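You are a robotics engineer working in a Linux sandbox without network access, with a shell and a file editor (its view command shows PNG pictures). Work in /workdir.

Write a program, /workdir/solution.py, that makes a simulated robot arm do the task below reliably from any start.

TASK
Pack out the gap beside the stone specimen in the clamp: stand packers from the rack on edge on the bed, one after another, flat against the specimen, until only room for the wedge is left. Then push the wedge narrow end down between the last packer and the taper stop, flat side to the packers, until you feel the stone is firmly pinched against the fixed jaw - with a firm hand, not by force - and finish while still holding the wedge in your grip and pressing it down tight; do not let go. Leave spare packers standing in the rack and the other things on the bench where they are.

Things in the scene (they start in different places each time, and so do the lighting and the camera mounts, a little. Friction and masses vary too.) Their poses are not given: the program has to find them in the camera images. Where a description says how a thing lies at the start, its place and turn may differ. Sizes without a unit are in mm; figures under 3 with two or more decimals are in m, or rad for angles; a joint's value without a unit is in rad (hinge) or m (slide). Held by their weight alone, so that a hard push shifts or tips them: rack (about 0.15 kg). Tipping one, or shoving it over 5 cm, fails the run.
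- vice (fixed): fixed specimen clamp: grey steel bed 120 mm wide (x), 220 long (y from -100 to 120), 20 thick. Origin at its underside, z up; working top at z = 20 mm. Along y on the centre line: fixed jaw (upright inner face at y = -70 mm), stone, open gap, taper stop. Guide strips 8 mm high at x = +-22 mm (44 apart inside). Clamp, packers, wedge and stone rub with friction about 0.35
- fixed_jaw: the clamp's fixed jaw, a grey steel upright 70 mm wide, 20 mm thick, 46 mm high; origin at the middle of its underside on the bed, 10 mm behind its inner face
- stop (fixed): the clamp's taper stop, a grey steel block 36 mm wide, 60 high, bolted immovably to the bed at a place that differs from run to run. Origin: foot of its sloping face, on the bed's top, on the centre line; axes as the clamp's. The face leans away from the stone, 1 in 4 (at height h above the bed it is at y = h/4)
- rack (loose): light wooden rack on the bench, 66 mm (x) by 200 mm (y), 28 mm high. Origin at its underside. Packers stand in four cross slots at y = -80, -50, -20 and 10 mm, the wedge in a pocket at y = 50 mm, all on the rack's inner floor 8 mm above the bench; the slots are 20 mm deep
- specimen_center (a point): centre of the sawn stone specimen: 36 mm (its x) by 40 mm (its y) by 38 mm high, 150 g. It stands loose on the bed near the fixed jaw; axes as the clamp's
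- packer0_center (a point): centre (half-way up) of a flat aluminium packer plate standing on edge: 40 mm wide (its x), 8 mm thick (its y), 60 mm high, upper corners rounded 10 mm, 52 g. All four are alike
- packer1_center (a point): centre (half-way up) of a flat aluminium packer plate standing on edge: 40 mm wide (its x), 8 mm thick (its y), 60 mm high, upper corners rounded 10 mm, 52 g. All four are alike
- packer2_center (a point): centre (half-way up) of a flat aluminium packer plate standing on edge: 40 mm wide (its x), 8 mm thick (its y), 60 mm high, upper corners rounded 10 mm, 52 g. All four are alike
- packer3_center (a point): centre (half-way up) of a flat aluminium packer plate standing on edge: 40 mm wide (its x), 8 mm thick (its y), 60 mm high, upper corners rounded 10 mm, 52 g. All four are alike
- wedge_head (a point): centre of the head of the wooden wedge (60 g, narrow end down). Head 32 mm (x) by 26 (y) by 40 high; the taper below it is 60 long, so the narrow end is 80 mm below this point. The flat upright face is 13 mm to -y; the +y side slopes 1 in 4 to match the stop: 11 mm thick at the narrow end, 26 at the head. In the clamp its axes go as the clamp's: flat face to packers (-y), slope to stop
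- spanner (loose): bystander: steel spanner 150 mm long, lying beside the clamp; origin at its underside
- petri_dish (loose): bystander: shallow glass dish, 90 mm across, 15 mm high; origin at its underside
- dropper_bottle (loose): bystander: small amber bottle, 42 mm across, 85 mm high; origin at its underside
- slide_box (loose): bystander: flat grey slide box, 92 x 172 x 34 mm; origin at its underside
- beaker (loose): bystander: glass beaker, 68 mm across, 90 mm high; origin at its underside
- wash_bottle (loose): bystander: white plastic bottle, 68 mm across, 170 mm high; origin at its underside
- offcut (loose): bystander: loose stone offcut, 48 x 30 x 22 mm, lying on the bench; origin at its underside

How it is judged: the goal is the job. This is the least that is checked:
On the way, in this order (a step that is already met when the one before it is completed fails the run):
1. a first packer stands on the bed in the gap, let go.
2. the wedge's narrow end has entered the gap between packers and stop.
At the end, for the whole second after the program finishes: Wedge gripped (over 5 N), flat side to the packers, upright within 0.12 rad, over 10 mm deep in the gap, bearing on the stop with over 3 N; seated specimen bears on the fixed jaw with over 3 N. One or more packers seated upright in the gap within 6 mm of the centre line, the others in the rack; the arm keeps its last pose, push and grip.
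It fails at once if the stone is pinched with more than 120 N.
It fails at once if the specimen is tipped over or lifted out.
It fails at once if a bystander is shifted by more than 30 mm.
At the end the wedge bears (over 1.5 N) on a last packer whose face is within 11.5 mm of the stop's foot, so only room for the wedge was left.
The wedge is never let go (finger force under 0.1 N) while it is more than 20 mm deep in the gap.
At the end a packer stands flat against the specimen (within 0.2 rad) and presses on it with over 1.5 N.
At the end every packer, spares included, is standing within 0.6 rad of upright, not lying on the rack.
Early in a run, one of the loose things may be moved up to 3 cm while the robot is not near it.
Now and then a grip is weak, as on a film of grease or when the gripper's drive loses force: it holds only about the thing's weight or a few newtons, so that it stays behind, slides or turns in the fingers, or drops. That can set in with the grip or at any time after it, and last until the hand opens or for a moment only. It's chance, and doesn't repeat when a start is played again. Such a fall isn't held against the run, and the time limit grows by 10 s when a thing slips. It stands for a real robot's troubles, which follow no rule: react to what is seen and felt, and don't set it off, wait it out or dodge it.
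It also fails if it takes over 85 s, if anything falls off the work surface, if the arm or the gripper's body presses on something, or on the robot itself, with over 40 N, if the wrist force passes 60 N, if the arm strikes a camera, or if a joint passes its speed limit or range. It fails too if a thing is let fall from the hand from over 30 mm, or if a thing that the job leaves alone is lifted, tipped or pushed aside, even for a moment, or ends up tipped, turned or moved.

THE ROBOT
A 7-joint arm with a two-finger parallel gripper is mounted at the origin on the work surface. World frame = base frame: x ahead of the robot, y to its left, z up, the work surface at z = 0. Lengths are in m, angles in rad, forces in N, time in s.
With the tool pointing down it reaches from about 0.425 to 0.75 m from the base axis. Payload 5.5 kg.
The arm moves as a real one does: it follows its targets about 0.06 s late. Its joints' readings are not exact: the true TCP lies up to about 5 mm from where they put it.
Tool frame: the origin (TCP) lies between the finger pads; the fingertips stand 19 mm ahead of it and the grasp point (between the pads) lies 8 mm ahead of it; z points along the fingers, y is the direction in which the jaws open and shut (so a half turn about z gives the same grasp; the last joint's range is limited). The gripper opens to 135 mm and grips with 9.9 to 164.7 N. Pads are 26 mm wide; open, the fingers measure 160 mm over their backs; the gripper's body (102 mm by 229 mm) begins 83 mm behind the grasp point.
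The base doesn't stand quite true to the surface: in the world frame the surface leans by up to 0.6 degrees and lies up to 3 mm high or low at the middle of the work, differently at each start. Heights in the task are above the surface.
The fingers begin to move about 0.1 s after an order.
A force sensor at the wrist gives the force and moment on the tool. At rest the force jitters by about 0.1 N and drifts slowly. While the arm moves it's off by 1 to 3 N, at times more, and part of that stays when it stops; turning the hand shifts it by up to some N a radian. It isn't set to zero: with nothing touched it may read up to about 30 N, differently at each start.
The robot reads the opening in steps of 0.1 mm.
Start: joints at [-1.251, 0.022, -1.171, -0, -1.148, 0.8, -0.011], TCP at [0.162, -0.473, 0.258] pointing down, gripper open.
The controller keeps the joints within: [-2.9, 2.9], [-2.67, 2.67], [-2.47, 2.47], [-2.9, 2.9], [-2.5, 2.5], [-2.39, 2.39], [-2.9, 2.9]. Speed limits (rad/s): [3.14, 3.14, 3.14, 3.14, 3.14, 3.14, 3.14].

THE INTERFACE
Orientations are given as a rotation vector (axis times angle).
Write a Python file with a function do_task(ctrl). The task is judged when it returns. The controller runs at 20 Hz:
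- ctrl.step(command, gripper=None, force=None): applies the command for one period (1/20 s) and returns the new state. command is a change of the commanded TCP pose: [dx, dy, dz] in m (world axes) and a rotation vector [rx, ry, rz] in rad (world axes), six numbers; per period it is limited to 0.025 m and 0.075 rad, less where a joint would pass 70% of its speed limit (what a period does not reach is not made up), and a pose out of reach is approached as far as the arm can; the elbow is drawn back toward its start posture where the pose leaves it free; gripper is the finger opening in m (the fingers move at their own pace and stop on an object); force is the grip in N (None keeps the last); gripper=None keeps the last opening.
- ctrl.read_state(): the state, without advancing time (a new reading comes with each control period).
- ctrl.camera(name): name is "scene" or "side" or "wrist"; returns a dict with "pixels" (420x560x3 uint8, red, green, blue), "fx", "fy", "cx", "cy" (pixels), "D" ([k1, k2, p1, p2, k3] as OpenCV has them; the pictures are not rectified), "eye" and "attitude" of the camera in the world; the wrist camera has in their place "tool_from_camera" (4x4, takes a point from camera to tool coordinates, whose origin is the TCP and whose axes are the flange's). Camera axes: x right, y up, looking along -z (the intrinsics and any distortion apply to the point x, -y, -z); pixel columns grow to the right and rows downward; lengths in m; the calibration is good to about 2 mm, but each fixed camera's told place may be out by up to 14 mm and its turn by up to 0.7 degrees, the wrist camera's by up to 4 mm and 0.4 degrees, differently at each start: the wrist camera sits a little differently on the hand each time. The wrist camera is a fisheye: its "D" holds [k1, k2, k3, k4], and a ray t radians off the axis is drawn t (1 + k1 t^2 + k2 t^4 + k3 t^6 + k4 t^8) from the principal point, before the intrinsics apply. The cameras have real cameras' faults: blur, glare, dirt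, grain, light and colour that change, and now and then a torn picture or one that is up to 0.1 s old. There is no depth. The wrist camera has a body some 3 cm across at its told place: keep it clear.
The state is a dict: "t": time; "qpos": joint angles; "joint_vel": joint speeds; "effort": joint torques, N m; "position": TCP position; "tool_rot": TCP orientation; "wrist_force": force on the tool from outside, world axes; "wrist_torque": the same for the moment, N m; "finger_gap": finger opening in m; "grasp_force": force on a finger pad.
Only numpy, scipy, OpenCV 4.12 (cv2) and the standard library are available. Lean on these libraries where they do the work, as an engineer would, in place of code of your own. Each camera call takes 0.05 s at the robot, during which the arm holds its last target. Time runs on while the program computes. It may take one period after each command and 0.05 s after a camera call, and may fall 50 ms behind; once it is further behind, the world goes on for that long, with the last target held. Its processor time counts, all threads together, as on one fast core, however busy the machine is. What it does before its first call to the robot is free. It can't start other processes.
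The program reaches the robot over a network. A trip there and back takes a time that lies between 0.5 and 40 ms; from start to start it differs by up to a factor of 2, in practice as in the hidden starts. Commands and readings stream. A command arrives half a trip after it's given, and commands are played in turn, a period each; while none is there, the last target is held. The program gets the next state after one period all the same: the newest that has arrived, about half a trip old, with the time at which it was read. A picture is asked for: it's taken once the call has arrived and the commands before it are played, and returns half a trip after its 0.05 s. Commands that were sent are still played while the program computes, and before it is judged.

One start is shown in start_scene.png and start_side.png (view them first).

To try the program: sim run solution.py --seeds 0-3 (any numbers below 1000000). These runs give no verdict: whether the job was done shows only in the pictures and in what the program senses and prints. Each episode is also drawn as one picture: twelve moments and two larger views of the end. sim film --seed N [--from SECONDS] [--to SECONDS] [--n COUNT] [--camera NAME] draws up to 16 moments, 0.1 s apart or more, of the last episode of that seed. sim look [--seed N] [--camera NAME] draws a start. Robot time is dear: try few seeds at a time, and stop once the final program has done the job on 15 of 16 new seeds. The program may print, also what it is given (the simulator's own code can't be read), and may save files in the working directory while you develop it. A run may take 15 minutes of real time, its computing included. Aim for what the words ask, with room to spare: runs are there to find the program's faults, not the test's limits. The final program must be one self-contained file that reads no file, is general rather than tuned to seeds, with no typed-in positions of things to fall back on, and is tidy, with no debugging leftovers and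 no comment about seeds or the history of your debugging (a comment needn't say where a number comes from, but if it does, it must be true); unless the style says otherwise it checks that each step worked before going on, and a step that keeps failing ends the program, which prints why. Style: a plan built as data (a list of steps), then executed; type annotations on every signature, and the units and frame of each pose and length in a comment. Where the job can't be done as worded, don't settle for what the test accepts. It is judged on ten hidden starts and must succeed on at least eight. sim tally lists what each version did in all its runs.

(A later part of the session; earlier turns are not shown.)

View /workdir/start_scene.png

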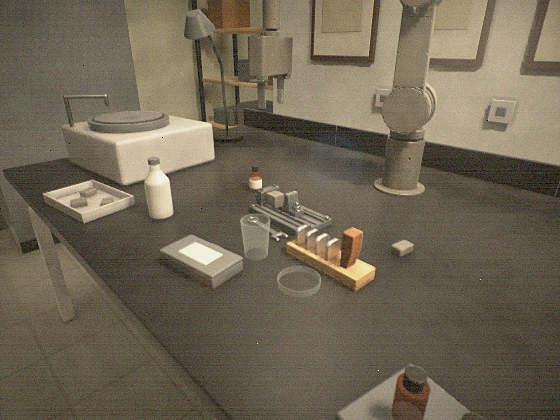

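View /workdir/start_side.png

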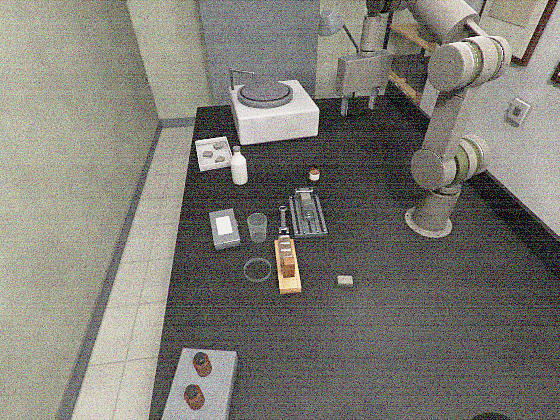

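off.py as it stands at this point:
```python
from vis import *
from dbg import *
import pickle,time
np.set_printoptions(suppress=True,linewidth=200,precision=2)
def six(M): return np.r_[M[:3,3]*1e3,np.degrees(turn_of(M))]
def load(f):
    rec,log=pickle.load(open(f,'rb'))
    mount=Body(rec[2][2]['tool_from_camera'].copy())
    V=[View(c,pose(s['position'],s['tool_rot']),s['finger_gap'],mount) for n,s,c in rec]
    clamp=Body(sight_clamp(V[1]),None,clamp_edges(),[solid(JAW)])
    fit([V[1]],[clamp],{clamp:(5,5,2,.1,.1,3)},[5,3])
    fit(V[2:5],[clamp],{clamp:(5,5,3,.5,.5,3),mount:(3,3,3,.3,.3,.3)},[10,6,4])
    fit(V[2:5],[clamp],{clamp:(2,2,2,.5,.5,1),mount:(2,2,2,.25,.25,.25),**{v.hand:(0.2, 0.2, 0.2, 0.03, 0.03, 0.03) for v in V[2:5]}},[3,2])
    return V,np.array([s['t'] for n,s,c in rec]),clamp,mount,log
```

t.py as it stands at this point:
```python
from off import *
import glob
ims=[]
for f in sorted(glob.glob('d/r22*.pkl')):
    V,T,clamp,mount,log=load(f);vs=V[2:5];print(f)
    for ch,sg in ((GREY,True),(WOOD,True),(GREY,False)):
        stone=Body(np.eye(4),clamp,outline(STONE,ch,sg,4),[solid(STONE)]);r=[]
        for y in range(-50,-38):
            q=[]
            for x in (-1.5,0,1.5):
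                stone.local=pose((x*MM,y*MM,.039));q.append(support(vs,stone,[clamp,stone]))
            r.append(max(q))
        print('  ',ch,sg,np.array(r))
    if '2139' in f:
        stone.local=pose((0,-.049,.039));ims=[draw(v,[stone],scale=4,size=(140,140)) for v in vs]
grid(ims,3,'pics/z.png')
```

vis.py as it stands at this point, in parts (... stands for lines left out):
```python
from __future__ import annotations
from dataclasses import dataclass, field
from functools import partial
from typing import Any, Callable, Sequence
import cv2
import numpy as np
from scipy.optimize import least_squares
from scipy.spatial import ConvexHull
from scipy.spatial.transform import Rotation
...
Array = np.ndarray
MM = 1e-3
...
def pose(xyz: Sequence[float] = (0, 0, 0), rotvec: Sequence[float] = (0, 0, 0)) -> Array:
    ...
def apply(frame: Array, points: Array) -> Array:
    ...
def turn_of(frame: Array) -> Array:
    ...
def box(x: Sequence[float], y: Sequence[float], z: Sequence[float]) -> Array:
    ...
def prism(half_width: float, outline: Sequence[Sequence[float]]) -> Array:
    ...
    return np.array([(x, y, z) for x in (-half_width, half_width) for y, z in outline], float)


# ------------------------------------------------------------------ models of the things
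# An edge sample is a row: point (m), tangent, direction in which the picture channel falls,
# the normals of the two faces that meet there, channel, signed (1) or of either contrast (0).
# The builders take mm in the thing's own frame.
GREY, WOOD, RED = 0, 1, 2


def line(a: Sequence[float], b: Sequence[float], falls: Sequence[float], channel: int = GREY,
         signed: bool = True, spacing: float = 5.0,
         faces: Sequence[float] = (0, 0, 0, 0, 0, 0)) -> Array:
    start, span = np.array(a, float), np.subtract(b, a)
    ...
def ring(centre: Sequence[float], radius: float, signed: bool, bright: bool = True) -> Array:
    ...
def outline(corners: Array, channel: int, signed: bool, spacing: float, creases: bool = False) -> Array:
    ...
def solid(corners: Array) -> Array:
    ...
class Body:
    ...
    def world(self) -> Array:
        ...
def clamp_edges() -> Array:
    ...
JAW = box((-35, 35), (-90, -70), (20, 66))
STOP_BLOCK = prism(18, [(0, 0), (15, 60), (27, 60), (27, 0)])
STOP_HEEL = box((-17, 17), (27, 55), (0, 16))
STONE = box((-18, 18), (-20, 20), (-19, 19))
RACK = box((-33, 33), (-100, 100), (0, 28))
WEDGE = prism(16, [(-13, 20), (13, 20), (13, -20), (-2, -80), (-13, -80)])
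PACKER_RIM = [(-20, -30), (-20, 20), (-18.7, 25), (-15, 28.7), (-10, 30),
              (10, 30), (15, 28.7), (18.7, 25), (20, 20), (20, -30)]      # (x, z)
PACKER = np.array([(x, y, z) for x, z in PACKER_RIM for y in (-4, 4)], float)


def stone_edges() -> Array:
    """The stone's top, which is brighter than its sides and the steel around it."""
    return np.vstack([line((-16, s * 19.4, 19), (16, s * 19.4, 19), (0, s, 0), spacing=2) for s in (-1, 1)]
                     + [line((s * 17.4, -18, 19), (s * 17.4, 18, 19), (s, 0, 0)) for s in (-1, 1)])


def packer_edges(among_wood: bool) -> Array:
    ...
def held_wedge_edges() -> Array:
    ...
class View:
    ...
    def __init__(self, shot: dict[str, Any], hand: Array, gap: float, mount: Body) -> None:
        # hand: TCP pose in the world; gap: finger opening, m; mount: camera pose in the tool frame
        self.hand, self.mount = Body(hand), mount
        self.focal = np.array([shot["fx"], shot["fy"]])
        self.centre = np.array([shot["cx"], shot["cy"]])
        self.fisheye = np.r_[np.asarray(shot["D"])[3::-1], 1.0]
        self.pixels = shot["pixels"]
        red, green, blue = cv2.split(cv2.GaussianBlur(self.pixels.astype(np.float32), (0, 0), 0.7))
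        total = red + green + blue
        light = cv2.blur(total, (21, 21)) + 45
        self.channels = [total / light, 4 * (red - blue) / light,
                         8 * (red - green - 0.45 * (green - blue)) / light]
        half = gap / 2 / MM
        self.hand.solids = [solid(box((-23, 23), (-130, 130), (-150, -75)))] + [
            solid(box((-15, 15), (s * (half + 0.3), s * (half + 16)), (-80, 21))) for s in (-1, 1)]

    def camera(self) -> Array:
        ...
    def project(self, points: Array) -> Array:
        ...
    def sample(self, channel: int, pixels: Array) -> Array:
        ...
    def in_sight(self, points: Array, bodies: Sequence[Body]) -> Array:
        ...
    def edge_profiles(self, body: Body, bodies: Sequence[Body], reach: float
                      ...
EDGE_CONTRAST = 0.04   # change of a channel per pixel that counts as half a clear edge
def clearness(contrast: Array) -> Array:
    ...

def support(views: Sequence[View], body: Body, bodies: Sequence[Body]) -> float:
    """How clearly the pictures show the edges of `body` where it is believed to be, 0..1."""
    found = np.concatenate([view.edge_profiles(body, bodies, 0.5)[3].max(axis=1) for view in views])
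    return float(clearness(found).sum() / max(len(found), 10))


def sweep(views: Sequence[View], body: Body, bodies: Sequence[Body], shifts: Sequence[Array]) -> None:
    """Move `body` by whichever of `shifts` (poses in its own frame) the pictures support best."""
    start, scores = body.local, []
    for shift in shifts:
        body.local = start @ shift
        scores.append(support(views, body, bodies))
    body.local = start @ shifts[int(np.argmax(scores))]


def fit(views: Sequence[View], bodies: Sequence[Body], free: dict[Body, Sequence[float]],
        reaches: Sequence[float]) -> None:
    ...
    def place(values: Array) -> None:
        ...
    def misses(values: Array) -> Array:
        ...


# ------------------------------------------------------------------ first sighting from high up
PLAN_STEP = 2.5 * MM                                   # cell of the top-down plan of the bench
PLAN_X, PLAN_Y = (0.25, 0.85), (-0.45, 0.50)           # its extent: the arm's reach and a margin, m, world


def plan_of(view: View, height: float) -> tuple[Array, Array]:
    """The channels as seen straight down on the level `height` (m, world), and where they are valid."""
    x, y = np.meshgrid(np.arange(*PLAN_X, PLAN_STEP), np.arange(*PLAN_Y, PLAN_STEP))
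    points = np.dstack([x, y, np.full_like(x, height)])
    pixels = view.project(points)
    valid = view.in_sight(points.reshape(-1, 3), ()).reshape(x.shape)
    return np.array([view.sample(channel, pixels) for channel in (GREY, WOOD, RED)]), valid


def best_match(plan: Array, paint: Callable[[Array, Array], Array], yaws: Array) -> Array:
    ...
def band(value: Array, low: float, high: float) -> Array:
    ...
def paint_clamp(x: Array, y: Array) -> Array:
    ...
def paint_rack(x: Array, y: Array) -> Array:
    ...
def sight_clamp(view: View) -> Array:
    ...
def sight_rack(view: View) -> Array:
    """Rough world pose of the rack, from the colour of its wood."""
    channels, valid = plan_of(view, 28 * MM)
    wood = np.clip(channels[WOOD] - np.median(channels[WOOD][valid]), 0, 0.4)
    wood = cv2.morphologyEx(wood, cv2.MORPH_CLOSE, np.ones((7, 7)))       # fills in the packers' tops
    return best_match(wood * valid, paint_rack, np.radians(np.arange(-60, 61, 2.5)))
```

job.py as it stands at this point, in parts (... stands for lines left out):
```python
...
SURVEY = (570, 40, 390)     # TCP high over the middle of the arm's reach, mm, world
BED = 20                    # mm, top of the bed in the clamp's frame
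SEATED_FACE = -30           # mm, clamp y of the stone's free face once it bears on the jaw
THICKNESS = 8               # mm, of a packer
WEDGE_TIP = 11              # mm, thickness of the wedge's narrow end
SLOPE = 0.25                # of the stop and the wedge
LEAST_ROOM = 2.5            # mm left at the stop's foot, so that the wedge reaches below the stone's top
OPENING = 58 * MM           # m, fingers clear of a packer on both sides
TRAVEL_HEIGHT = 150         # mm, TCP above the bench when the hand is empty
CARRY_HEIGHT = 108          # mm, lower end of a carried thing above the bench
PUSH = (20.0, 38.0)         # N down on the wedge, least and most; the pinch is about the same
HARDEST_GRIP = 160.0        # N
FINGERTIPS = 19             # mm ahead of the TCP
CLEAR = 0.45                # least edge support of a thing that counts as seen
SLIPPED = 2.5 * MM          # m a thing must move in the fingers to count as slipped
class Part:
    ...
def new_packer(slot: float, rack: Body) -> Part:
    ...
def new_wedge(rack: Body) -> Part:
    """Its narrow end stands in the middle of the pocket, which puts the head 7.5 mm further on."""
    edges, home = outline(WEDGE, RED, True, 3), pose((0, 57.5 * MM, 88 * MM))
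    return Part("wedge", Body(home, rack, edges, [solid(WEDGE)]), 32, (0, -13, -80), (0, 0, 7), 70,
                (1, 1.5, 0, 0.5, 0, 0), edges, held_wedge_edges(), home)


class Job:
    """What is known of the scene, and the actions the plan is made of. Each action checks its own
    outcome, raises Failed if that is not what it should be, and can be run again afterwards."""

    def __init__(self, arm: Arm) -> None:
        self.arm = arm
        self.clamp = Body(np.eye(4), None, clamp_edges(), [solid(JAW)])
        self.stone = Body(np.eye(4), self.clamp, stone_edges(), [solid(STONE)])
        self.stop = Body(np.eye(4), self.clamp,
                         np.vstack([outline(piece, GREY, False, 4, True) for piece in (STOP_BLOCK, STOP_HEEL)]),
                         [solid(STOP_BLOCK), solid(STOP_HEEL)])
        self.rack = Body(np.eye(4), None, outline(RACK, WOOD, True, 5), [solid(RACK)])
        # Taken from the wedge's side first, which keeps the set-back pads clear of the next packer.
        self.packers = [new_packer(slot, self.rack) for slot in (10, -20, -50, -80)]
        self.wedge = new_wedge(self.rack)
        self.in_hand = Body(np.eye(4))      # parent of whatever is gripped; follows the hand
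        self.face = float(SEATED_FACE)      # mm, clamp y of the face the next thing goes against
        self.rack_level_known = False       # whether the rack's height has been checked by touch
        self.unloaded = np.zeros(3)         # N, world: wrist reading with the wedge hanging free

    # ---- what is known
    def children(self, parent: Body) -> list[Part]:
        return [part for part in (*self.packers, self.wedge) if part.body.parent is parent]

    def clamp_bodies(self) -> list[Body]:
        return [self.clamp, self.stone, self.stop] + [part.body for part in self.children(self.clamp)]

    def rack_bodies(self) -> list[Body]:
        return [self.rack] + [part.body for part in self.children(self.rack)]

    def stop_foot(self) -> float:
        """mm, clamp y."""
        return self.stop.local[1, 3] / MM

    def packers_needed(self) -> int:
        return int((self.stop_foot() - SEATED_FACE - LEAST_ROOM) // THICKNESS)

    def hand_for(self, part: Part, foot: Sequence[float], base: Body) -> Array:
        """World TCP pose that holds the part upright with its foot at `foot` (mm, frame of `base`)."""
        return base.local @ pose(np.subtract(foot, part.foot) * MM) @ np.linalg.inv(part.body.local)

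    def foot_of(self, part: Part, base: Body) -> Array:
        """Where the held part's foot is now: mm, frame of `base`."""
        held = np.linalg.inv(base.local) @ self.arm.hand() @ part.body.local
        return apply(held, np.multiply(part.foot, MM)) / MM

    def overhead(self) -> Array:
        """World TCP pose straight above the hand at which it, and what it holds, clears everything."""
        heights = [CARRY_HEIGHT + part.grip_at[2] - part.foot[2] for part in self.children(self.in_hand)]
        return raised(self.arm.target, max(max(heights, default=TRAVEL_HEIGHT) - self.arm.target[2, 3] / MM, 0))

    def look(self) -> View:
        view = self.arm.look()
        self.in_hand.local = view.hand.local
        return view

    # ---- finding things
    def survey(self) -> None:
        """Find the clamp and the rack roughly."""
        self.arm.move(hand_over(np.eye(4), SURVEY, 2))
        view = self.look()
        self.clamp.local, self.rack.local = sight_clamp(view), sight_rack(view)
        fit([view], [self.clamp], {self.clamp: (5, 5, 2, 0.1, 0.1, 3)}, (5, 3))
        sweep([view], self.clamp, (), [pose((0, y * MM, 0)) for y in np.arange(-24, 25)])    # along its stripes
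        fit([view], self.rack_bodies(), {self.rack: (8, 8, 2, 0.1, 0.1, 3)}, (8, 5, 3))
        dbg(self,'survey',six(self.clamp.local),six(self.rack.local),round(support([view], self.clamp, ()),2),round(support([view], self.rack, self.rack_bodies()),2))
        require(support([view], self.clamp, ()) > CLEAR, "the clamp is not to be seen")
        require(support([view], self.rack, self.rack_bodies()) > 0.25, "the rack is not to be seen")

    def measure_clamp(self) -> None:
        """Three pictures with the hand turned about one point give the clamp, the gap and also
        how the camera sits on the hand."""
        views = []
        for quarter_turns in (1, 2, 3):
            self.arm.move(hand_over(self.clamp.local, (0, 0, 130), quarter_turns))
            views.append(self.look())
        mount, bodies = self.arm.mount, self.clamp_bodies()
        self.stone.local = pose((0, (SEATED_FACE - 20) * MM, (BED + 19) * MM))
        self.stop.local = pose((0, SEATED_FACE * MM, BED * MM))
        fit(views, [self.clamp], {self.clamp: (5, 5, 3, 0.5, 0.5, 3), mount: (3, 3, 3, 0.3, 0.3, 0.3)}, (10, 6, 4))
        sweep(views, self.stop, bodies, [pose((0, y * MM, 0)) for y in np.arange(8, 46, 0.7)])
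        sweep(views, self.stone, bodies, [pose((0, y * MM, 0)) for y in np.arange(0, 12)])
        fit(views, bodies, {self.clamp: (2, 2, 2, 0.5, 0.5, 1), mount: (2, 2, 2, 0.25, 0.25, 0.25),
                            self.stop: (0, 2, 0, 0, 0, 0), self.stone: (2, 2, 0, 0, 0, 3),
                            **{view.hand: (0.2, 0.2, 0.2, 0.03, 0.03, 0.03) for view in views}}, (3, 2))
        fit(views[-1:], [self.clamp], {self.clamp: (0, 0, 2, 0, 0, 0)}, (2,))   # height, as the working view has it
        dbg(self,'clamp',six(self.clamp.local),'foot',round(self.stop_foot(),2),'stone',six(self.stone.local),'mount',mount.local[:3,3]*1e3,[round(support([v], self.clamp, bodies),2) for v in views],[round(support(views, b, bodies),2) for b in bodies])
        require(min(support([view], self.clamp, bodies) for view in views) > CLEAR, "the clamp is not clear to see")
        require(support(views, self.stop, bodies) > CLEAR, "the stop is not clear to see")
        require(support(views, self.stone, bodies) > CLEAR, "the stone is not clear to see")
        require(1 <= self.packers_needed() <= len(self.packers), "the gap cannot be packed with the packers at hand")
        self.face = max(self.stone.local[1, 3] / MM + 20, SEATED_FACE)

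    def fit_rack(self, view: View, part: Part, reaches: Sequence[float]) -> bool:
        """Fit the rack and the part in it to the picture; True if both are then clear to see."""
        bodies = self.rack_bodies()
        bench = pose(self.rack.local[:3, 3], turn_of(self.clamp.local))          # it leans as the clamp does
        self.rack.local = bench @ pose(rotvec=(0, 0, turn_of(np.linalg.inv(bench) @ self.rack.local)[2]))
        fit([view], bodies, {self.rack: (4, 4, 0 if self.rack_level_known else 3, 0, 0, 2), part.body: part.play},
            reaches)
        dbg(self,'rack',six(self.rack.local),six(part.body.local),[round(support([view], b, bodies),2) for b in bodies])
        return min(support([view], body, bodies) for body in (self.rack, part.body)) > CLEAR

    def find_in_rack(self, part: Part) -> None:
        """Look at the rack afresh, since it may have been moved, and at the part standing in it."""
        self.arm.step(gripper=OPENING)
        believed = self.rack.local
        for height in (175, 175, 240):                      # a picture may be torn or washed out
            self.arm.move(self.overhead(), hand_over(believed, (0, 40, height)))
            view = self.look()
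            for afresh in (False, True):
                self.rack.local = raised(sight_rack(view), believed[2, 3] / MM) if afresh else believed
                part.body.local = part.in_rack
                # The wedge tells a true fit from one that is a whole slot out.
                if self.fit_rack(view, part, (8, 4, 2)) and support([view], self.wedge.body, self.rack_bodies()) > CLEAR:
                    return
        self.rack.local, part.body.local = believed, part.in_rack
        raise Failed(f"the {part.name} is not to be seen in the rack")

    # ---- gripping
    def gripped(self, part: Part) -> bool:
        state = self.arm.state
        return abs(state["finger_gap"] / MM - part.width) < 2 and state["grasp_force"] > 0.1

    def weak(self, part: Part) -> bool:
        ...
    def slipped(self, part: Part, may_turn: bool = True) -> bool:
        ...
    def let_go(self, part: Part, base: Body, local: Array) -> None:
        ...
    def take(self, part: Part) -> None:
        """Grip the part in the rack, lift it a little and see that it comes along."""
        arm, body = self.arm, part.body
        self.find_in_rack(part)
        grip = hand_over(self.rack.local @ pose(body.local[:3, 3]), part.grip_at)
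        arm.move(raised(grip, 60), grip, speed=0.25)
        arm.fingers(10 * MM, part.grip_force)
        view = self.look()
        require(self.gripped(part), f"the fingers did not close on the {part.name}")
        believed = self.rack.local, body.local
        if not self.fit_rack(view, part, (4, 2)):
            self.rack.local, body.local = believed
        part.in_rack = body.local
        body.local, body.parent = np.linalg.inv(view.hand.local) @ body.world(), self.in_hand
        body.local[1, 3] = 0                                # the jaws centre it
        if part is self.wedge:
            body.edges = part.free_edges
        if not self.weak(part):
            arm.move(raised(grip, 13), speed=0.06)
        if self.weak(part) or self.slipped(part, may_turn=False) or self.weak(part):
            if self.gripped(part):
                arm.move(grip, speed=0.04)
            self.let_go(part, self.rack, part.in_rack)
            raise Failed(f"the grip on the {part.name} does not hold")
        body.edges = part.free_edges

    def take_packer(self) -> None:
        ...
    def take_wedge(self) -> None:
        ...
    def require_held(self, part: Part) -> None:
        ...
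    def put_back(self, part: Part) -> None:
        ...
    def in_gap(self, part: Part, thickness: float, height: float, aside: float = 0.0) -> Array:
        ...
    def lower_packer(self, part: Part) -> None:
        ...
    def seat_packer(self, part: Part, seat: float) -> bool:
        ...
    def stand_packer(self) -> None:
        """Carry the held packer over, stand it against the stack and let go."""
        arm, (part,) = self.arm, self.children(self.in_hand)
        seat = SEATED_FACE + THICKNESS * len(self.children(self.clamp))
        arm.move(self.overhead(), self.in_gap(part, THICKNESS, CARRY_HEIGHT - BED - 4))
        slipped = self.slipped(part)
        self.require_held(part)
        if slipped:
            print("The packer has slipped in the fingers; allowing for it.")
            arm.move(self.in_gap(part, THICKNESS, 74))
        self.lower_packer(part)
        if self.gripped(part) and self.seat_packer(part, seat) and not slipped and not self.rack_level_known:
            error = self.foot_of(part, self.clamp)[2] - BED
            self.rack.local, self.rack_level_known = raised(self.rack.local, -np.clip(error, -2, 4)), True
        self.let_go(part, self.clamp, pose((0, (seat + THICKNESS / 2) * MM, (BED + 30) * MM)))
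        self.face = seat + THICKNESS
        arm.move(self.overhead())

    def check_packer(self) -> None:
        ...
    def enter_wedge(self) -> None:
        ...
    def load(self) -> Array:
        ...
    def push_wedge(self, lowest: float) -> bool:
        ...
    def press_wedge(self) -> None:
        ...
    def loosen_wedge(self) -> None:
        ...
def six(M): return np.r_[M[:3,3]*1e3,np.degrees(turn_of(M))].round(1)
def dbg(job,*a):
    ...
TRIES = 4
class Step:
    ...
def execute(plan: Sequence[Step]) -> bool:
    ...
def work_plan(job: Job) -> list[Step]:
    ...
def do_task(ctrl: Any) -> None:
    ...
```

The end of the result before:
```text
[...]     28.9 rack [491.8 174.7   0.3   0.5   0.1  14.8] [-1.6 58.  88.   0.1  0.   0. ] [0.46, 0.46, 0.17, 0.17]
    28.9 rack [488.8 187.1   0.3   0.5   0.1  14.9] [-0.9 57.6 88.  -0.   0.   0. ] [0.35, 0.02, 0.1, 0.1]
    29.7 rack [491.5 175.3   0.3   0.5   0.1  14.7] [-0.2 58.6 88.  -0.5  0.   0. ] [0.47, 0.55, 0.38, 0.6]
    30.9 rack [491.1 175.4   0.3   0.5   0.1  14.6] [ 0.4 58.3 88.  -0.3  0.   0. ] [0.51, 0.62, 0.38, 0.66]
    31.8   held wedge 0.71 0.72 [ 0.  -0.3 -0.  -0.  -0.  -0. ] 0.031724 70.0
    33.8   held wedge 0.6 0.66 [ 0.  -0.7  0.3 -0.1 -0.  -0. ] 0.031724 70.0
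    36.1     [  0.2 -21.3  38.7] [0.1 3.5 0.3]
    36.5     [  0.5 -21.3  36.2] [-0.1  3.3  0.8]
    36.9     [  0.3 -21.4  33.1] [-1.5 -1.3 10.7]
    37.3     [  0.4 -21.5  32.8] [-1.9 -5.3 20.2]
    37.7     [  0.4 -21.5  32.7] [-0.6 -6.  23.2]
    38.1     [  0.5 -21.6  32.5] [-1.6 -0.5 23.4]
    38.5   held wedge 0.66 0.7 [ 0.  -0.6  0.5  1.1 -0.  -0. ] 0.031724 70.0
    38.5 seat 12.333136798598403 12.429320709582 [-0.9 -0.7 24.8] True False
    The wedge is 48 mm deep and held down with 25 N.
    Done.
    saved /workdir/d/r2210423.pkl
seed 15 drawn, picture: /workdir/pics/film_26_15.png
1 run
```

```bash
cd /workdir; cat > t.py <<'E'
from off import *
import glob
V,T,clamp,mount,log=load('d/r2210423.pkl');ims=[]
for t in (10.6,11.8,28.9,29.7):
    v=V[np.abs(T-t).argmin()]
    rack=Body(pose((.4913,.175,.001),np.radians((.5,.1,15))),None,outline(RACK,WOOD,True,5),[solid(RACK)])
    packers=[Body(pose((0,y*MM,.038)),rack,packer_edges(True),[solid(PACKER)]) for y in (10,-20,-50,-80)]
    wedge=Body(pose((0,.058,.088)),rack,outline(WEDGE,RED,True,3),[solid(WEDGE)])
    ims.append(draw(v,[rack,wedge]+packers,scale=3,size=(140,290),gain=1));print(v.pixels.max(),np.percentile(v.channels[1],[50,98]))
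grid(ims,4,'pics/z.png')
for f in sorted(glob.glob('d/r22*.pkl')):
    rec,_=pickle.load(open(f,'rb'));n,s,c=rec[5];v=View(c,np.eye(4),.05,mount);print(f,np.percentile(v.channels[1],[50,98]),c['pixels'].max())
E
python3 t.py
```

View /workdir/pics/z.png

```text
177 [-0.19  0.22]
177 [-0.19  0.28]
177 [-0.16  0.1 ]
177 [-0.19  0.24]
d/r2201152.pkl [0.03 0.45] 177
d/r2202120.pkl [-0.01  0.48] 177
d/r2202139.pkl [-0.04  0.47] 177
d/r2202387.pkl [-0.03  0.4 ] 177
d/r2202462.pkl [-0.03  0.49] 177
d/r2204408.pkl [-0.19  0.22] 177
d/r2204607.pkl [-0.03  0.43] 177
d/r2204646.pkl [-0.03  0.4 ] 177
d/r2205004.pkl [-0.    0.44] 177
d/r2207462.pkl [-0.08  0.44] 177
d/r2207574.pkl [0.02 0.43] 177
d/r2207603.pkl [0.22 0.59] 177
d/r2207676.pkl [-0.05  0.42] 177
d/r2207895.pkl [0.08 0.59] 177
d/r2207944.pkl [-0.04  0.4 ] 177
d/r2209004.pkl [0.22 0.62] 177
d/r2209446.pkl [-0.08  0.44] 177
d/r2210192.pkl [0.22 0.62] 177
d/r2210423.pkl [-0.19  0.22] 177
```

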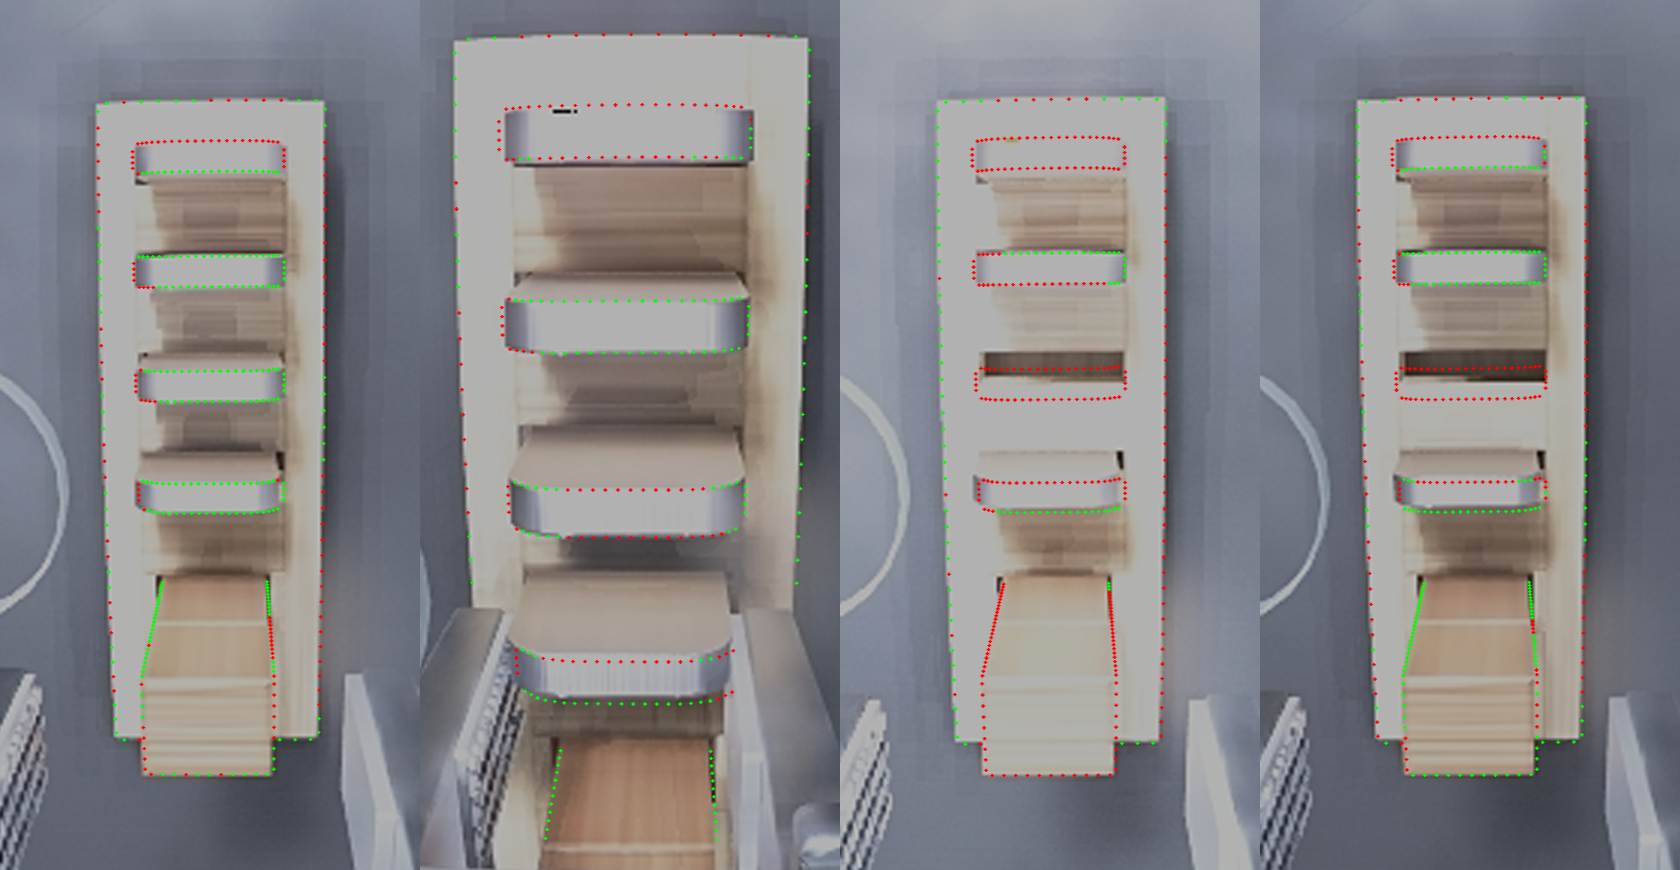

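```bash
cd /workdir; python3 - <<'E'
def rep(a,b):
    global s
    assert s.count(a)==1,(a,s.count(a)); s=s.replace(a,b)
s=open('vis.py').read()
rep("GREY, WOOD, RED = 0, 1, 2","GREY, WOOD, RED, PALE, LIGHT = range(5)")
rep("""        self.channels = [total / light, 4 * (red - blue) / light,
                         8 * (red - green - 0.45 * (green - blue)) / light]
""","""        grey, wood = total / light, 4 * (red - blue) / light
        self.channels = {GREY: grey,                                             # against its surroundings
                         WOOD: wood,                                             # warm against grey
                         RED: 8 * (red - green - 0.45 * (green - blue)) / light,  # the wedge against the rack
                         PALE: wood + 0.6 * grey,                                # the rack, even if overexposed
                         LIGHT: total}
""")
rep("-> tuple[Array, Array]:\n    \"\"\"The channels","-> tuple[dict[int, Array], Array]:\n    \"\"\"The channels")
rep("np.array([view.sample(channel, pixels) for channel in (GREY, WOOD, RED)])","{channel: view.sample(channel, pixels) for channel in view.channels}")
rep("from the colour of its wood.","from the colour and brightness of its wood.")
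rep("""0, 0.4)
""","""0, 0.4)
    wood += 0.4 * np.clip(channels[LIGHT] / np.median(channels[LIGHT][valid]) - 1, 0, 0.6)
""")
rep('''def stone_edges(''','''def rack_end_edges() -> Array:
    return np.vstack([line((-31, s * 100, 28), (31, s * 100, 28), (0, s, 0), PALE, spacing=3) for s in (-1, 1)])


def stone_edges(''')
open('vis.py','w').write(s)
E
cat > t.py <<'E'
from off import *
import glob
seen=set()
for f in sorted(glob.glob('d/r22*.pkl')):
    V,T,clamp,mount,log=load(f);key=tuple((clamp.local[:2,3]*200).round())
    if key in seen: continue
    seen.add(key);rec,_=pickle.load(open(f,'rb'));ref=None
    for gain in (1,1.6,2.3):
        def mk(i):
            n,s,c=rec[i];c=dict(c,pixels=np.clip(c['pixels']*float(gain),0,177).astype(np.uint8));return View(c,V[i].hand.local,s['finger_gap'],mount)
        v=mk(5)
        rack=Body(sight_rack(v),None,outline(RACK,PALE,True,5),[solid(RACK)]);ends=Body(np.eye(4),rack,rack_end_edges());co=rack.local
        packers=[Body(pose((0,y*MM,.038)),rack,packer_edges(True),[solid(PACKER)]) for y in (10,-20,-50,-80)]
        wedge=Body(pose((0,.058,.088)),rack,outline(WEDGE,RED,True,3),[solid(WEDGE)]);RB=[rack,ends,wedge]+packers
        fit([v],RB,{rack:(4,4,3,0,0,2)},(8,4,2));K=rack.local;ref=K if ref is None else ref
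        out=[(K-ref)[:3,3]*1e3,np.array([support([v],b,RB) for b in RB[:4]])]
        for d in (-30,-12,12,30):
            rack.local=ref@pose((0,d*MM,0));fit([v],RB,{rack:(4,4,3,0,0,2)},(8,4,2))
            if np.linalg.norm((rack.local-ref)[:2,3])>.003: out.append((d,round(support([v],rack,RB),2),round(support([v],ends,RB),2)))
        print(f[-8:-4],gain,'survey err',((sight_rack(mk(1))-ref)[:2,3]*1e3).round(),'z',round(K[2,3]*1e3,1),*out)
E
python3 t.py
```

```text
1152 1 survey err [2. 0.] z -1.8 [0. 0. 0.] [0.86 0.83 0.6  0.71] (-30, 0.6, 0.17) (-12, 0.66, 0.02) (12, 0.66, -0.08) (30, 0.66, 0.29)
1152 1.6 survey err [2. 0.] z -0.8 [0.08 0.18 0.98] [0.63 0.67 0.63 0.53] (-30, 0.48, 0.03) (-12, 0.51, -0.12) (12, 0.44, -0.4) (30, 0.48, 0.3)
1152 2.3 survey err [ 4. -2.] z 1.4 [-1.14 -0.25  3.18] [0.26 0.66 0.33 0.17] (-30, 0.35, 0.01) (-12, 0.41, -0.04) (12, 0.29, -0.05) (30, 0.29, 0.18)
2120 1 survey err [-1. -5.] z 0.3 [0. 0. 0.] [0.87 0.88 0.69 0.7 ] (-30, 0.61, 0.04) (-12, 0.67, -0.02) (12, 0.63, -0.09) (30, 0.59, -0.04)
2120 1.6 survey err [ 4. -5.] z 2.7 [-0.06 -0.18  2.41] [0.7  0.73 0.33 0.16] (-30, 0.5, 0.03) (-12, 0.56, 0.03) (12, 0.54, 0.01) (30, 0.51, 0.21)
2120 2.3 survey err [ 7. -7.] z 5.6 [-1.73 13.    5.35] [ 0.25  0.07 -0.04  0.18] (-30, 0.27, -0.0) (-12, 0.42, 0.03) (12, 0.26, 0.07) (30, 0.35, 0.06)
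2139 1 survey err [-0. -4.] z 1.1 [0. 0. 0.] [0.89 0.88 0.67 0.7 ] (-30, 0.63, 0.03) (-12, 0.7, 0.04) (12, 0.67, -0.11) (30, 0.68, 0.34)
2139 1.6 survey err [-0. -4.] z 5.6 [ 1.71 11.14  4.48] [ 0.64  0.11  0.05 -0.02] (-30, 0.56, 0.02) (-12, 0.62, -0.01) (12, 0.63, 0.14) (30, 0.6, 0.27)
2139 2.3 survey err [-3. -7.] z 10.5 [ 2.55 15.64  9.44] [0.53 0.03 0.11 0.13] (-30, 0.49, -0.0) (-12, 0.55, 0.01) (12, 0.55, 0.04) (30, 0.41, -0.01)
2387 1 survey err [-1. -6.] z 2.8 [0. 0. 0.] [0.7  0.75 0.7  0.63] (-30, 0.52, 0.03) (-12, 0.56, 0.07) (12, 0.47, -0.28) (30, 0.51, 0.35)
2387 1.6 survey err [-6. -6.] z 5.6 [-0.76  0.04  2.74] [0.39 0.64 0.34 0.21] (-30, 0.25, 0.02) (-12, 0.25, -0.13) (12, 0.24, -0.01) (30, 0.24, 0.3)
2387 2.3 survey err [ 7. 42.] z 10.0 [-0.64  0.01  7.19] [ 0.3   0.56 -0.07  0.1 ] (-30, 0.2, 0.01) (-12, 0.22, 0.08) (12, 0.1, 0.06) (30, 0.02, -0.29)
2462 1 survey err [2. 2.] z -5.0 [0. 0. 0.] [0.86 0.83 0.65 0.64] (-30, 0.61, 0.04) (-12, 0.67, 0.08) (12, 0.66, -0.12) (30, 0.64, 0.23)
2462 1.6 survey err [ 5. 22.] z -1.6 [ 3.28 23.58  3.42] [ 0.53  0.47 -0.04 -0.21] (-30, 0.31, 0.08) (-12, 0.54, 0.08) (12, 0.52, 0.04) (30, 0.44, 0.03)
2462 2.3 survey err [ 7. -3.] z 4.3 [ 2.05 14.62  9.28] [0.46 0.02 0.15 0.21] (-30, 0.23, -0.0) (-12, 0.27, 0.01) (12, 0.45, 0.02) (30, 0.26, 0.28)
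4408 1 survey err [1. 0.] z 0.8 [0. 0. 0.] [0.82 0.78 0.51 0.57] (-30, 0.56, -0.05) (-12, 0.63, -0.05) (12, 0.64, 0.01) (30, 0.61, 0.22)
4408 1.6 survey err [1. 0.] z 3.2 [-8.29 30.82  2.32] [ 0.41  0.02 -0.    0.02] (-30, 0.4, -0.0) (-12, 0.45, -0.03) (12, 0.47, 0.03) (30, 0.41, -0.04)
4408 2.3 survey err [-4.  3.] z 0.5 [-19.21  42.51  -0.39] [0.02 0.12 0.1  0.  ] (-30, 0.15, 0.0) (-12, 0.15, -0.01) (12, 0.14, -0.01) (30, 0.13, 0.01)
4607 1 survey err [-2. -2.] z 1.3 [0. 0. 0.] [0.87 0.85 0.62 0.69] (-30, 0.61, -0.0) (-12, 0.68, 0.03) (12, 0.65, -0.09) (30, 0.64, 0.23)
4607 1.6 survey err [-12.  20.] z 5.6 [-0.03 -0.42  4.28] [0.71 0.62 0.19 0.25] (-30, 0.51, -0.02) (-12, 0.57, 0.03) (12, 0.62, 0.37) (30, 0.53, 0.21)
4607 2.3 survey err [-20.   3.] z 7.4 [ 0.39 -0.88  6.09] [ 0.42  0.49  0.1  -0.02] (-30, 0.42, 0.0) (-12, 0.44, 0.0) (12, 0.39, 0.02) (30, 0.16, -0.11)
5004 1 survey err [-0. -1.] z -0.7 [0. 0. 0.] [0.86 0.85 0.64 0.69] (-30, 0.63, 0.11) (-12, 0.64, -0.23) (12, 0.66, -0.12) (30, 0.66, 0.32)
5004 1.6 survey err [-3. -1.] z -12.4 [  2.82  19.96 -11.77] [0.37 0.46 0.41 0.25] (-30, 0.49, 0.07) (-12, 0.56, 0.14) (12, 0.5, 0.12) (30, 0.45, 0.16)
5004 2.3 survey err [-10.  -6.] z 1.3 [-11.03  14.91   1.96] [0.07 0.03 0.07 0.05] (-30, 0.26, 0.0) (-12, 0.28, 0.04) (12, 0.23, 0.04) (30, 0.31, 0.19)
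7462 1 survey err [-2. -3.] z -0.2 [0. 0. 0.] [0.89 0.88 0.68 0.69] (-30, 0.64, 0.04) (-12, 0.67, -0.26) (12, 0.65, -0.34) (30, 0.68, 0.33)
7462 1.6 survey err [-2. -3.] z 1.8 [-0.09 -0.27  1.99] [0.8  0.75 0.25 0.59] (-30, 0.57, 0.01) (-12, 0.64, 0.03) (12, 0.65, 0.1) (30, 0.62, 0.25)
7462 2.3 survey err [ 0. -8.] z -0.8 [ 4.25 16.07 -0.63] [0.39 0.06 0.07 0.38] (-30, 0.52, 0.0) (-12, 0.59, 0.05) (12, 0.59, 0.05) (30, 0.57, 0.29)
7574 1 survey err [ 2. -4.] z 3.0 [0. 0. 0.] [0.86 0.86 0.55 0.67] (-30, 0.6, -0.02) (-12, 0.67, 0.07) (12, 0.66, -0.04) (30, 0.66, 0.3)
7574 1.6 survey err [ 2. -4.] z 7.5 [ 0.   -0.57  4.45] [0.68 0.67 0.37 0.12] (-30, 0.5, 0.04) (-12, 0.54, 0.06) (12, 0.51, 0.02) (30, 0.49, 0.06)
7574 2.3 survey err [ 35. -81.] z -1.0 [24.47  6.56 -4.04] [0.07 0.05 0.08 0.01] (-30, 0.37, 0.0) (-12, 0.38, 0.03) (12, 0.37, 0.01) (30, 0.15, -0.04)
7603 1 survey err [ 5. -1.] z 3.8 [0. 0. 0.] [0.82 0.83 0.69 0.74] (-30, 0.58, 0.04) (-12, 0.62, 0.01) (12, 0.58, -0.43) (30, 0.61, 0.35)
7603 1.6 survey err [ 2. -3.] z 2.9 [ 0.25  0.13 -0.9 ] [0.22 0.65 0.38 0.4 ] (-30, 0.23, 0.03) (-12, 0.11, 0.11) (12, 0.2, -0.33) (30, 0.18, 0.31)
7603 2.3 survey err [ 297. -601.] z -9.9 [  7.95   0.37 -13.67] [0.18 0.33 0.09 0.09] (-30, 0.16, 0.03) (-12, 0.16, 0.09) (12, 0.33, -0.05) (30, 0.15, 0.11)
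7676 1 survey err [ 1. -3.] z 0.3 [0. 0. 0.] [0.87 0.86 0.58 0.65] (-30, 0.61, 0.04) (-12, 0.66, -0.19) (12, 0.66, -0.04) (30, 0.64, 0.24)
7676 1.6 survey err [ 3. -3.] z 5.0 [-1.73 29.37  4.69] [ 0.51  0.09 -0.12  0.09] (-30, 0.49, 0.07) (-12, 0.55, 0.06) (12, 0.56, 0.09) (30, 0.51, 0.09)
7676 2.3 survey err [ 6. -6.] z 8.5 [-2.76 43.53  8.24] [0.37 0.15 0.03 0.01] (-30, 0.37, -0.0) (-12, 0.42, -0.02) (12, 0.43, 0.03) (30, 0.42, 0.06)
7895 1 survey err [ 0. -1.] z 1.3 [0. 0. 0.] [0.89 0.89 0.66 0.71] (-30, 0.64, 0.08) (-12, 0.71, 0.16) (12, 0.66, -0.06) (30, 0.64, 0.18)
7895 1.6 survey err [-2. -1.] z 5.0 [ 0.09 -0.1   3.67] [0.75 0.76 0.6  0.38] (-30, 0.54, 0.02) (-12, 0.59, 0.18) (12, 0.54, -0.18) (30, 0.51, -0.07)
7895 2.3 survey err [-5. -1.] z -1.2 [-1.62 -1.81 -2.5 ] [0.35 0.53 0.48 0.32] (-30, 0.5, 0.02) (-12, 0.11, 0.19) (12, 0.48, -0.02) (30, 0.44, 0.01)
7944 1 survey err [-3. -3.] z -3.5 [0. 0. 0.] [0.89 0.89 0.64 0.7 ] (-30, 0.62, 0.06) (-12, 0.69, 0.04) (12, 0.71, 0.17) (30, 0.65, 0.15)
7944 1.6 survey err [-3. -3.] z -2.6 [ 0.07 -0.16  0.95] [0.81 0.82 0.47 0.4 ] (-30, 0.57, 0.05) (-12, 0.61, -0.01) (12, 0.6, -0.13) (30, 0.56, 0.0)
7944 2.3 survey err [-5. -3.] z 0.7 [-0.25 -0.24  4.25] [0.64 0.7  0.5  0.  ] (-30, 0.49, 0.04) (-12, 0.54, 0.08) (12, 0.52, 0.03) (30, 0.46, 0.01)
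```

```bash
cd /workdir; python3 - <<'E'
def rep(a,b):
    global s
    assert s.count(a)==1,(a,s.count(a)); s=s.replace(a,b)
def between(a,b,new):
    global s
    i=s.index(a);j=s.index(b,i);s=s[:i]+new+s[j:]
s=open('vis.py').read()
between("def sweep(","def fit(",'''def sweep(views: Sequence[View], body: Body, bodies: Sequence[Body], shifts: Sequence[Array],
          by: Body | None = None) -> None:
    """Move `body` by whichever of `shifts` (poses in its own frame, m) the pictures support best,
    going by its own edges or by those of its child `by`."""
    start, scores = body.local, []
    for shift in shifts:
        body.local = start @ shift
        scores.append(support(views, by or body, bodies))
    body.local = start @ shifts[int(np.argmax(scores))]


def along_y(first: float, last: float, step: float) -> list[Array]:
    """Shifts along a thing's own y, given in mm."""
    return [pose((0, y * MM, 0)) for y in np.arange(first, last, step)]


''')
open('vis.py','w').write(s)
s=open('job.py').read()
rep("outline(RACK, WOOD, True, 5), [solid(RACK)])\n","outline(RACK, PALE, True, 5), [solid(RACK)])\n        self.rack_ends = Body(np.eye(4), self.rack, rack_end_edges())\n")
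rep("return [self.rack] + [part","return [self.rack, self.rack_ends] + [part")
rep("[pose((0, y * MM, 0)) for y in np.arange(-24, 25)])    #","along_y(-24, 25, 1))                       #")
rep("[pose((0, y * MM, 0)) for y in np.arange(8, 46, 0.7)]","along_y(8, 46, 0.7)")
rep("[pose((0, y * MM, 0)) for y in np.arange(0, 12)]","along_y(0, 12, 1)")
rep("pose((0, 57.5 * MM, 88 * MM))","pose((0, 57.5 * MM, 88 * MM))")
between("    def fit_rack","    # ---- gripping",'''    def fit_rack(self, view: View, part: Part, spread: float, reaches: Sequence[float]) -> bool:
        """Fit the rack, which may be `spread` mm out, and the part in it to the picture;
        True if the rack is then clear to see."""
        bodies, rise = self.rack_bodies(), 0 if self.rack_level_known else spread
        bench = pose(self.rack.local[:3, 3], turn_of(self.clamp.local))          # it leans as the clamp does
        self.rack.local = bench @ pose(rotvec=(0, 0, turn_of(np.linalg.inv(bench) @ self.rack.local)[2]))
        fit([view], bodies, {self.rack: (spread, spread, rise, 0, 0, 2), part.body: part.play}, reaches)
        dbg(self,'rack',six(self.rack.local),six(part.body.local),[round(support([view], b, bodies),2) for b in bodies])
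        return support([view], self.rack, bodies) > CLEAR

    def find_in_rack(self, part: Part) -> None:
        """Look at the rack afresh, since it may have been moved, and at the part standing in it."""
        self.arm.step(gripper=OPENING)
        believed, bodies = self.rack.local, self.rack_bodies()
        for height in (175, 175, 240):                      # a picture may be torn or washed out
            self.arm.move(self.overhead(), hand_over(believed, (0, 40, height)))
            view = self.look()
            for afresh in (False, True):
                self.rack.local, part.body.local = believed, part.in_rack
                if afresh:
                    self.rack.local = raised(sight_rack(view), believed[2, 3] / MM)
                    sweep([view], self.rack, bodies, along_y(-45, 46, 1), by=self.rack_ends)
                # The ends tell a true fit from one that is a whole slot out.
                if self.fit_rack(view, part, 4, (8, 4, 2)) and support([view], self.rack_ends, bodies) > 0.58:
                    return
        self.rack.local, part.body.local = believed, part.in_rack
        raise Failed("the rack is not clear to see")

''')
rep("self.fit_rack(view, part, (4, 2))","self.fit_rack(view, part, 1, (3, 2))")
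rep('''        """Grip the part in the rack''','''        """Grip the part in the rack''')
rep("""        if self.gripped(part) and self.seat_packer(part, seat) and not slipped and not self.rack_level_known:
            error = self.foot_of(part, self.clamp)[2] - BED
            self.rack.local, self.rack_level_known = raised(self.rack.local, -np.clip(error, -2, 4)), True
""","""        if self.gripped(part) and self.seat_packer(part, seat):
            early = self.foot_of(part, self.clamp)[2] - BED
            require(early < 6, "the packer has landed on a guide strip")
            if not slipped and not self.rack_level_known:   # it was gripped that much higher than believed
                self.rack.local, self.rack_level_known = raised(self.rack.local, -np.clip(early, -2, 4)), True
""")
open('job.py','w').write(s)
E
cat > t.py <<'E'
from off import *
for f,truth in [('7603',3.6),('7574',2.8),('7676',-.1),('7462',-.2),('7895',1.1),('7944',-4.1),('4408',.5),('4607',.8),('5004',-1.3),('4646',2.4),('2462',-7)]:
    V,T,clamp,mount,log=load(f'd/r220{f}.pkl');v=V[5]
    K=sight_rack(v);b=pose(K[:3,3],turn_of(clamp.local));K=b@pose(rotvec=(0,0,turn_of(np.linalg.inv(b)@K)[2]))
    rack=Body(K,None,outline(RACK,PALE,True,5),[solid(RACK)]);ends=Body(np.eye(4),rack,rack_end_edges())
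    packers=[Body(pose((0,y*MM,.038)),rack,packer_edges(True),[solid(PACKER)]) for y in (10,-20,-50,-80)]
    wedge=Body(pose((0,.058,.088)),rack,outline(WEDGE,RED,True,3),[solid(WEDGE)]);RB=[rack,ends,wedge]+packers
    sweep([v],rack,RB,along_y(-45,46,1),by=ends)
    fit([v],RB,{rack:(4,4,4,0,0,2),packers[0]:(1,1,0,0,0,0)},(8,4,2));a=six(rack.local);p=packers[0].local[1,3]*1e3
    fit([V[6]],RB,{rack:(1,1,1,0,0,2),packers[0]:(1,1,0,0,0,0)},(3,2))
    print(f,truth,a[2].round(1),six(rack.local)[2].round(1),(six(rack.local)-a)[:2],round(p,1),round(packers[0].local[1,3]*1e3,1),round(support([V[6]],rack,RB),2))
E
python3 t.py
```

```text
7603 3.6 4.6 4.2 [-0.02 -0.02] 9.8 9.1 0.86
7574 2.8 3.0 2.6 [-0.19 -0.02] 9.9 9.3 0.85
7676 -0.1 0.4 0.1 [0.14 0.29] 10.1 8.8 0.87
7462 -0.2 -0.3 -0.2 [-0.02  0.01] 9.9 9.3 0.9
7895 1.1 1.0 0.8 [-0.01  0.1 ] 9.8 9.2 0.87
7944 -4.1 -3.4 -3.9 [-0.32 -0.28] 9.7 9.3 0.87
4408 0.5 1.2 0.6 [0.07 0.18] 9.8 9.1 0.82
4607 0.8 1.4 1.2 [-0.18 -0.04] 9.7 9.1 0.81
5004 -1.3 -0.4 -0.5 [-0.23  0.01] 9.8 8.9 0.86
4646 2.4 3.1 2.6 [-0.27 -0.21] 9.7 9.5 0.84
2462 -7 -5.1 -5.9 [0.26 0.26] 9.8 10.0 0.87
```

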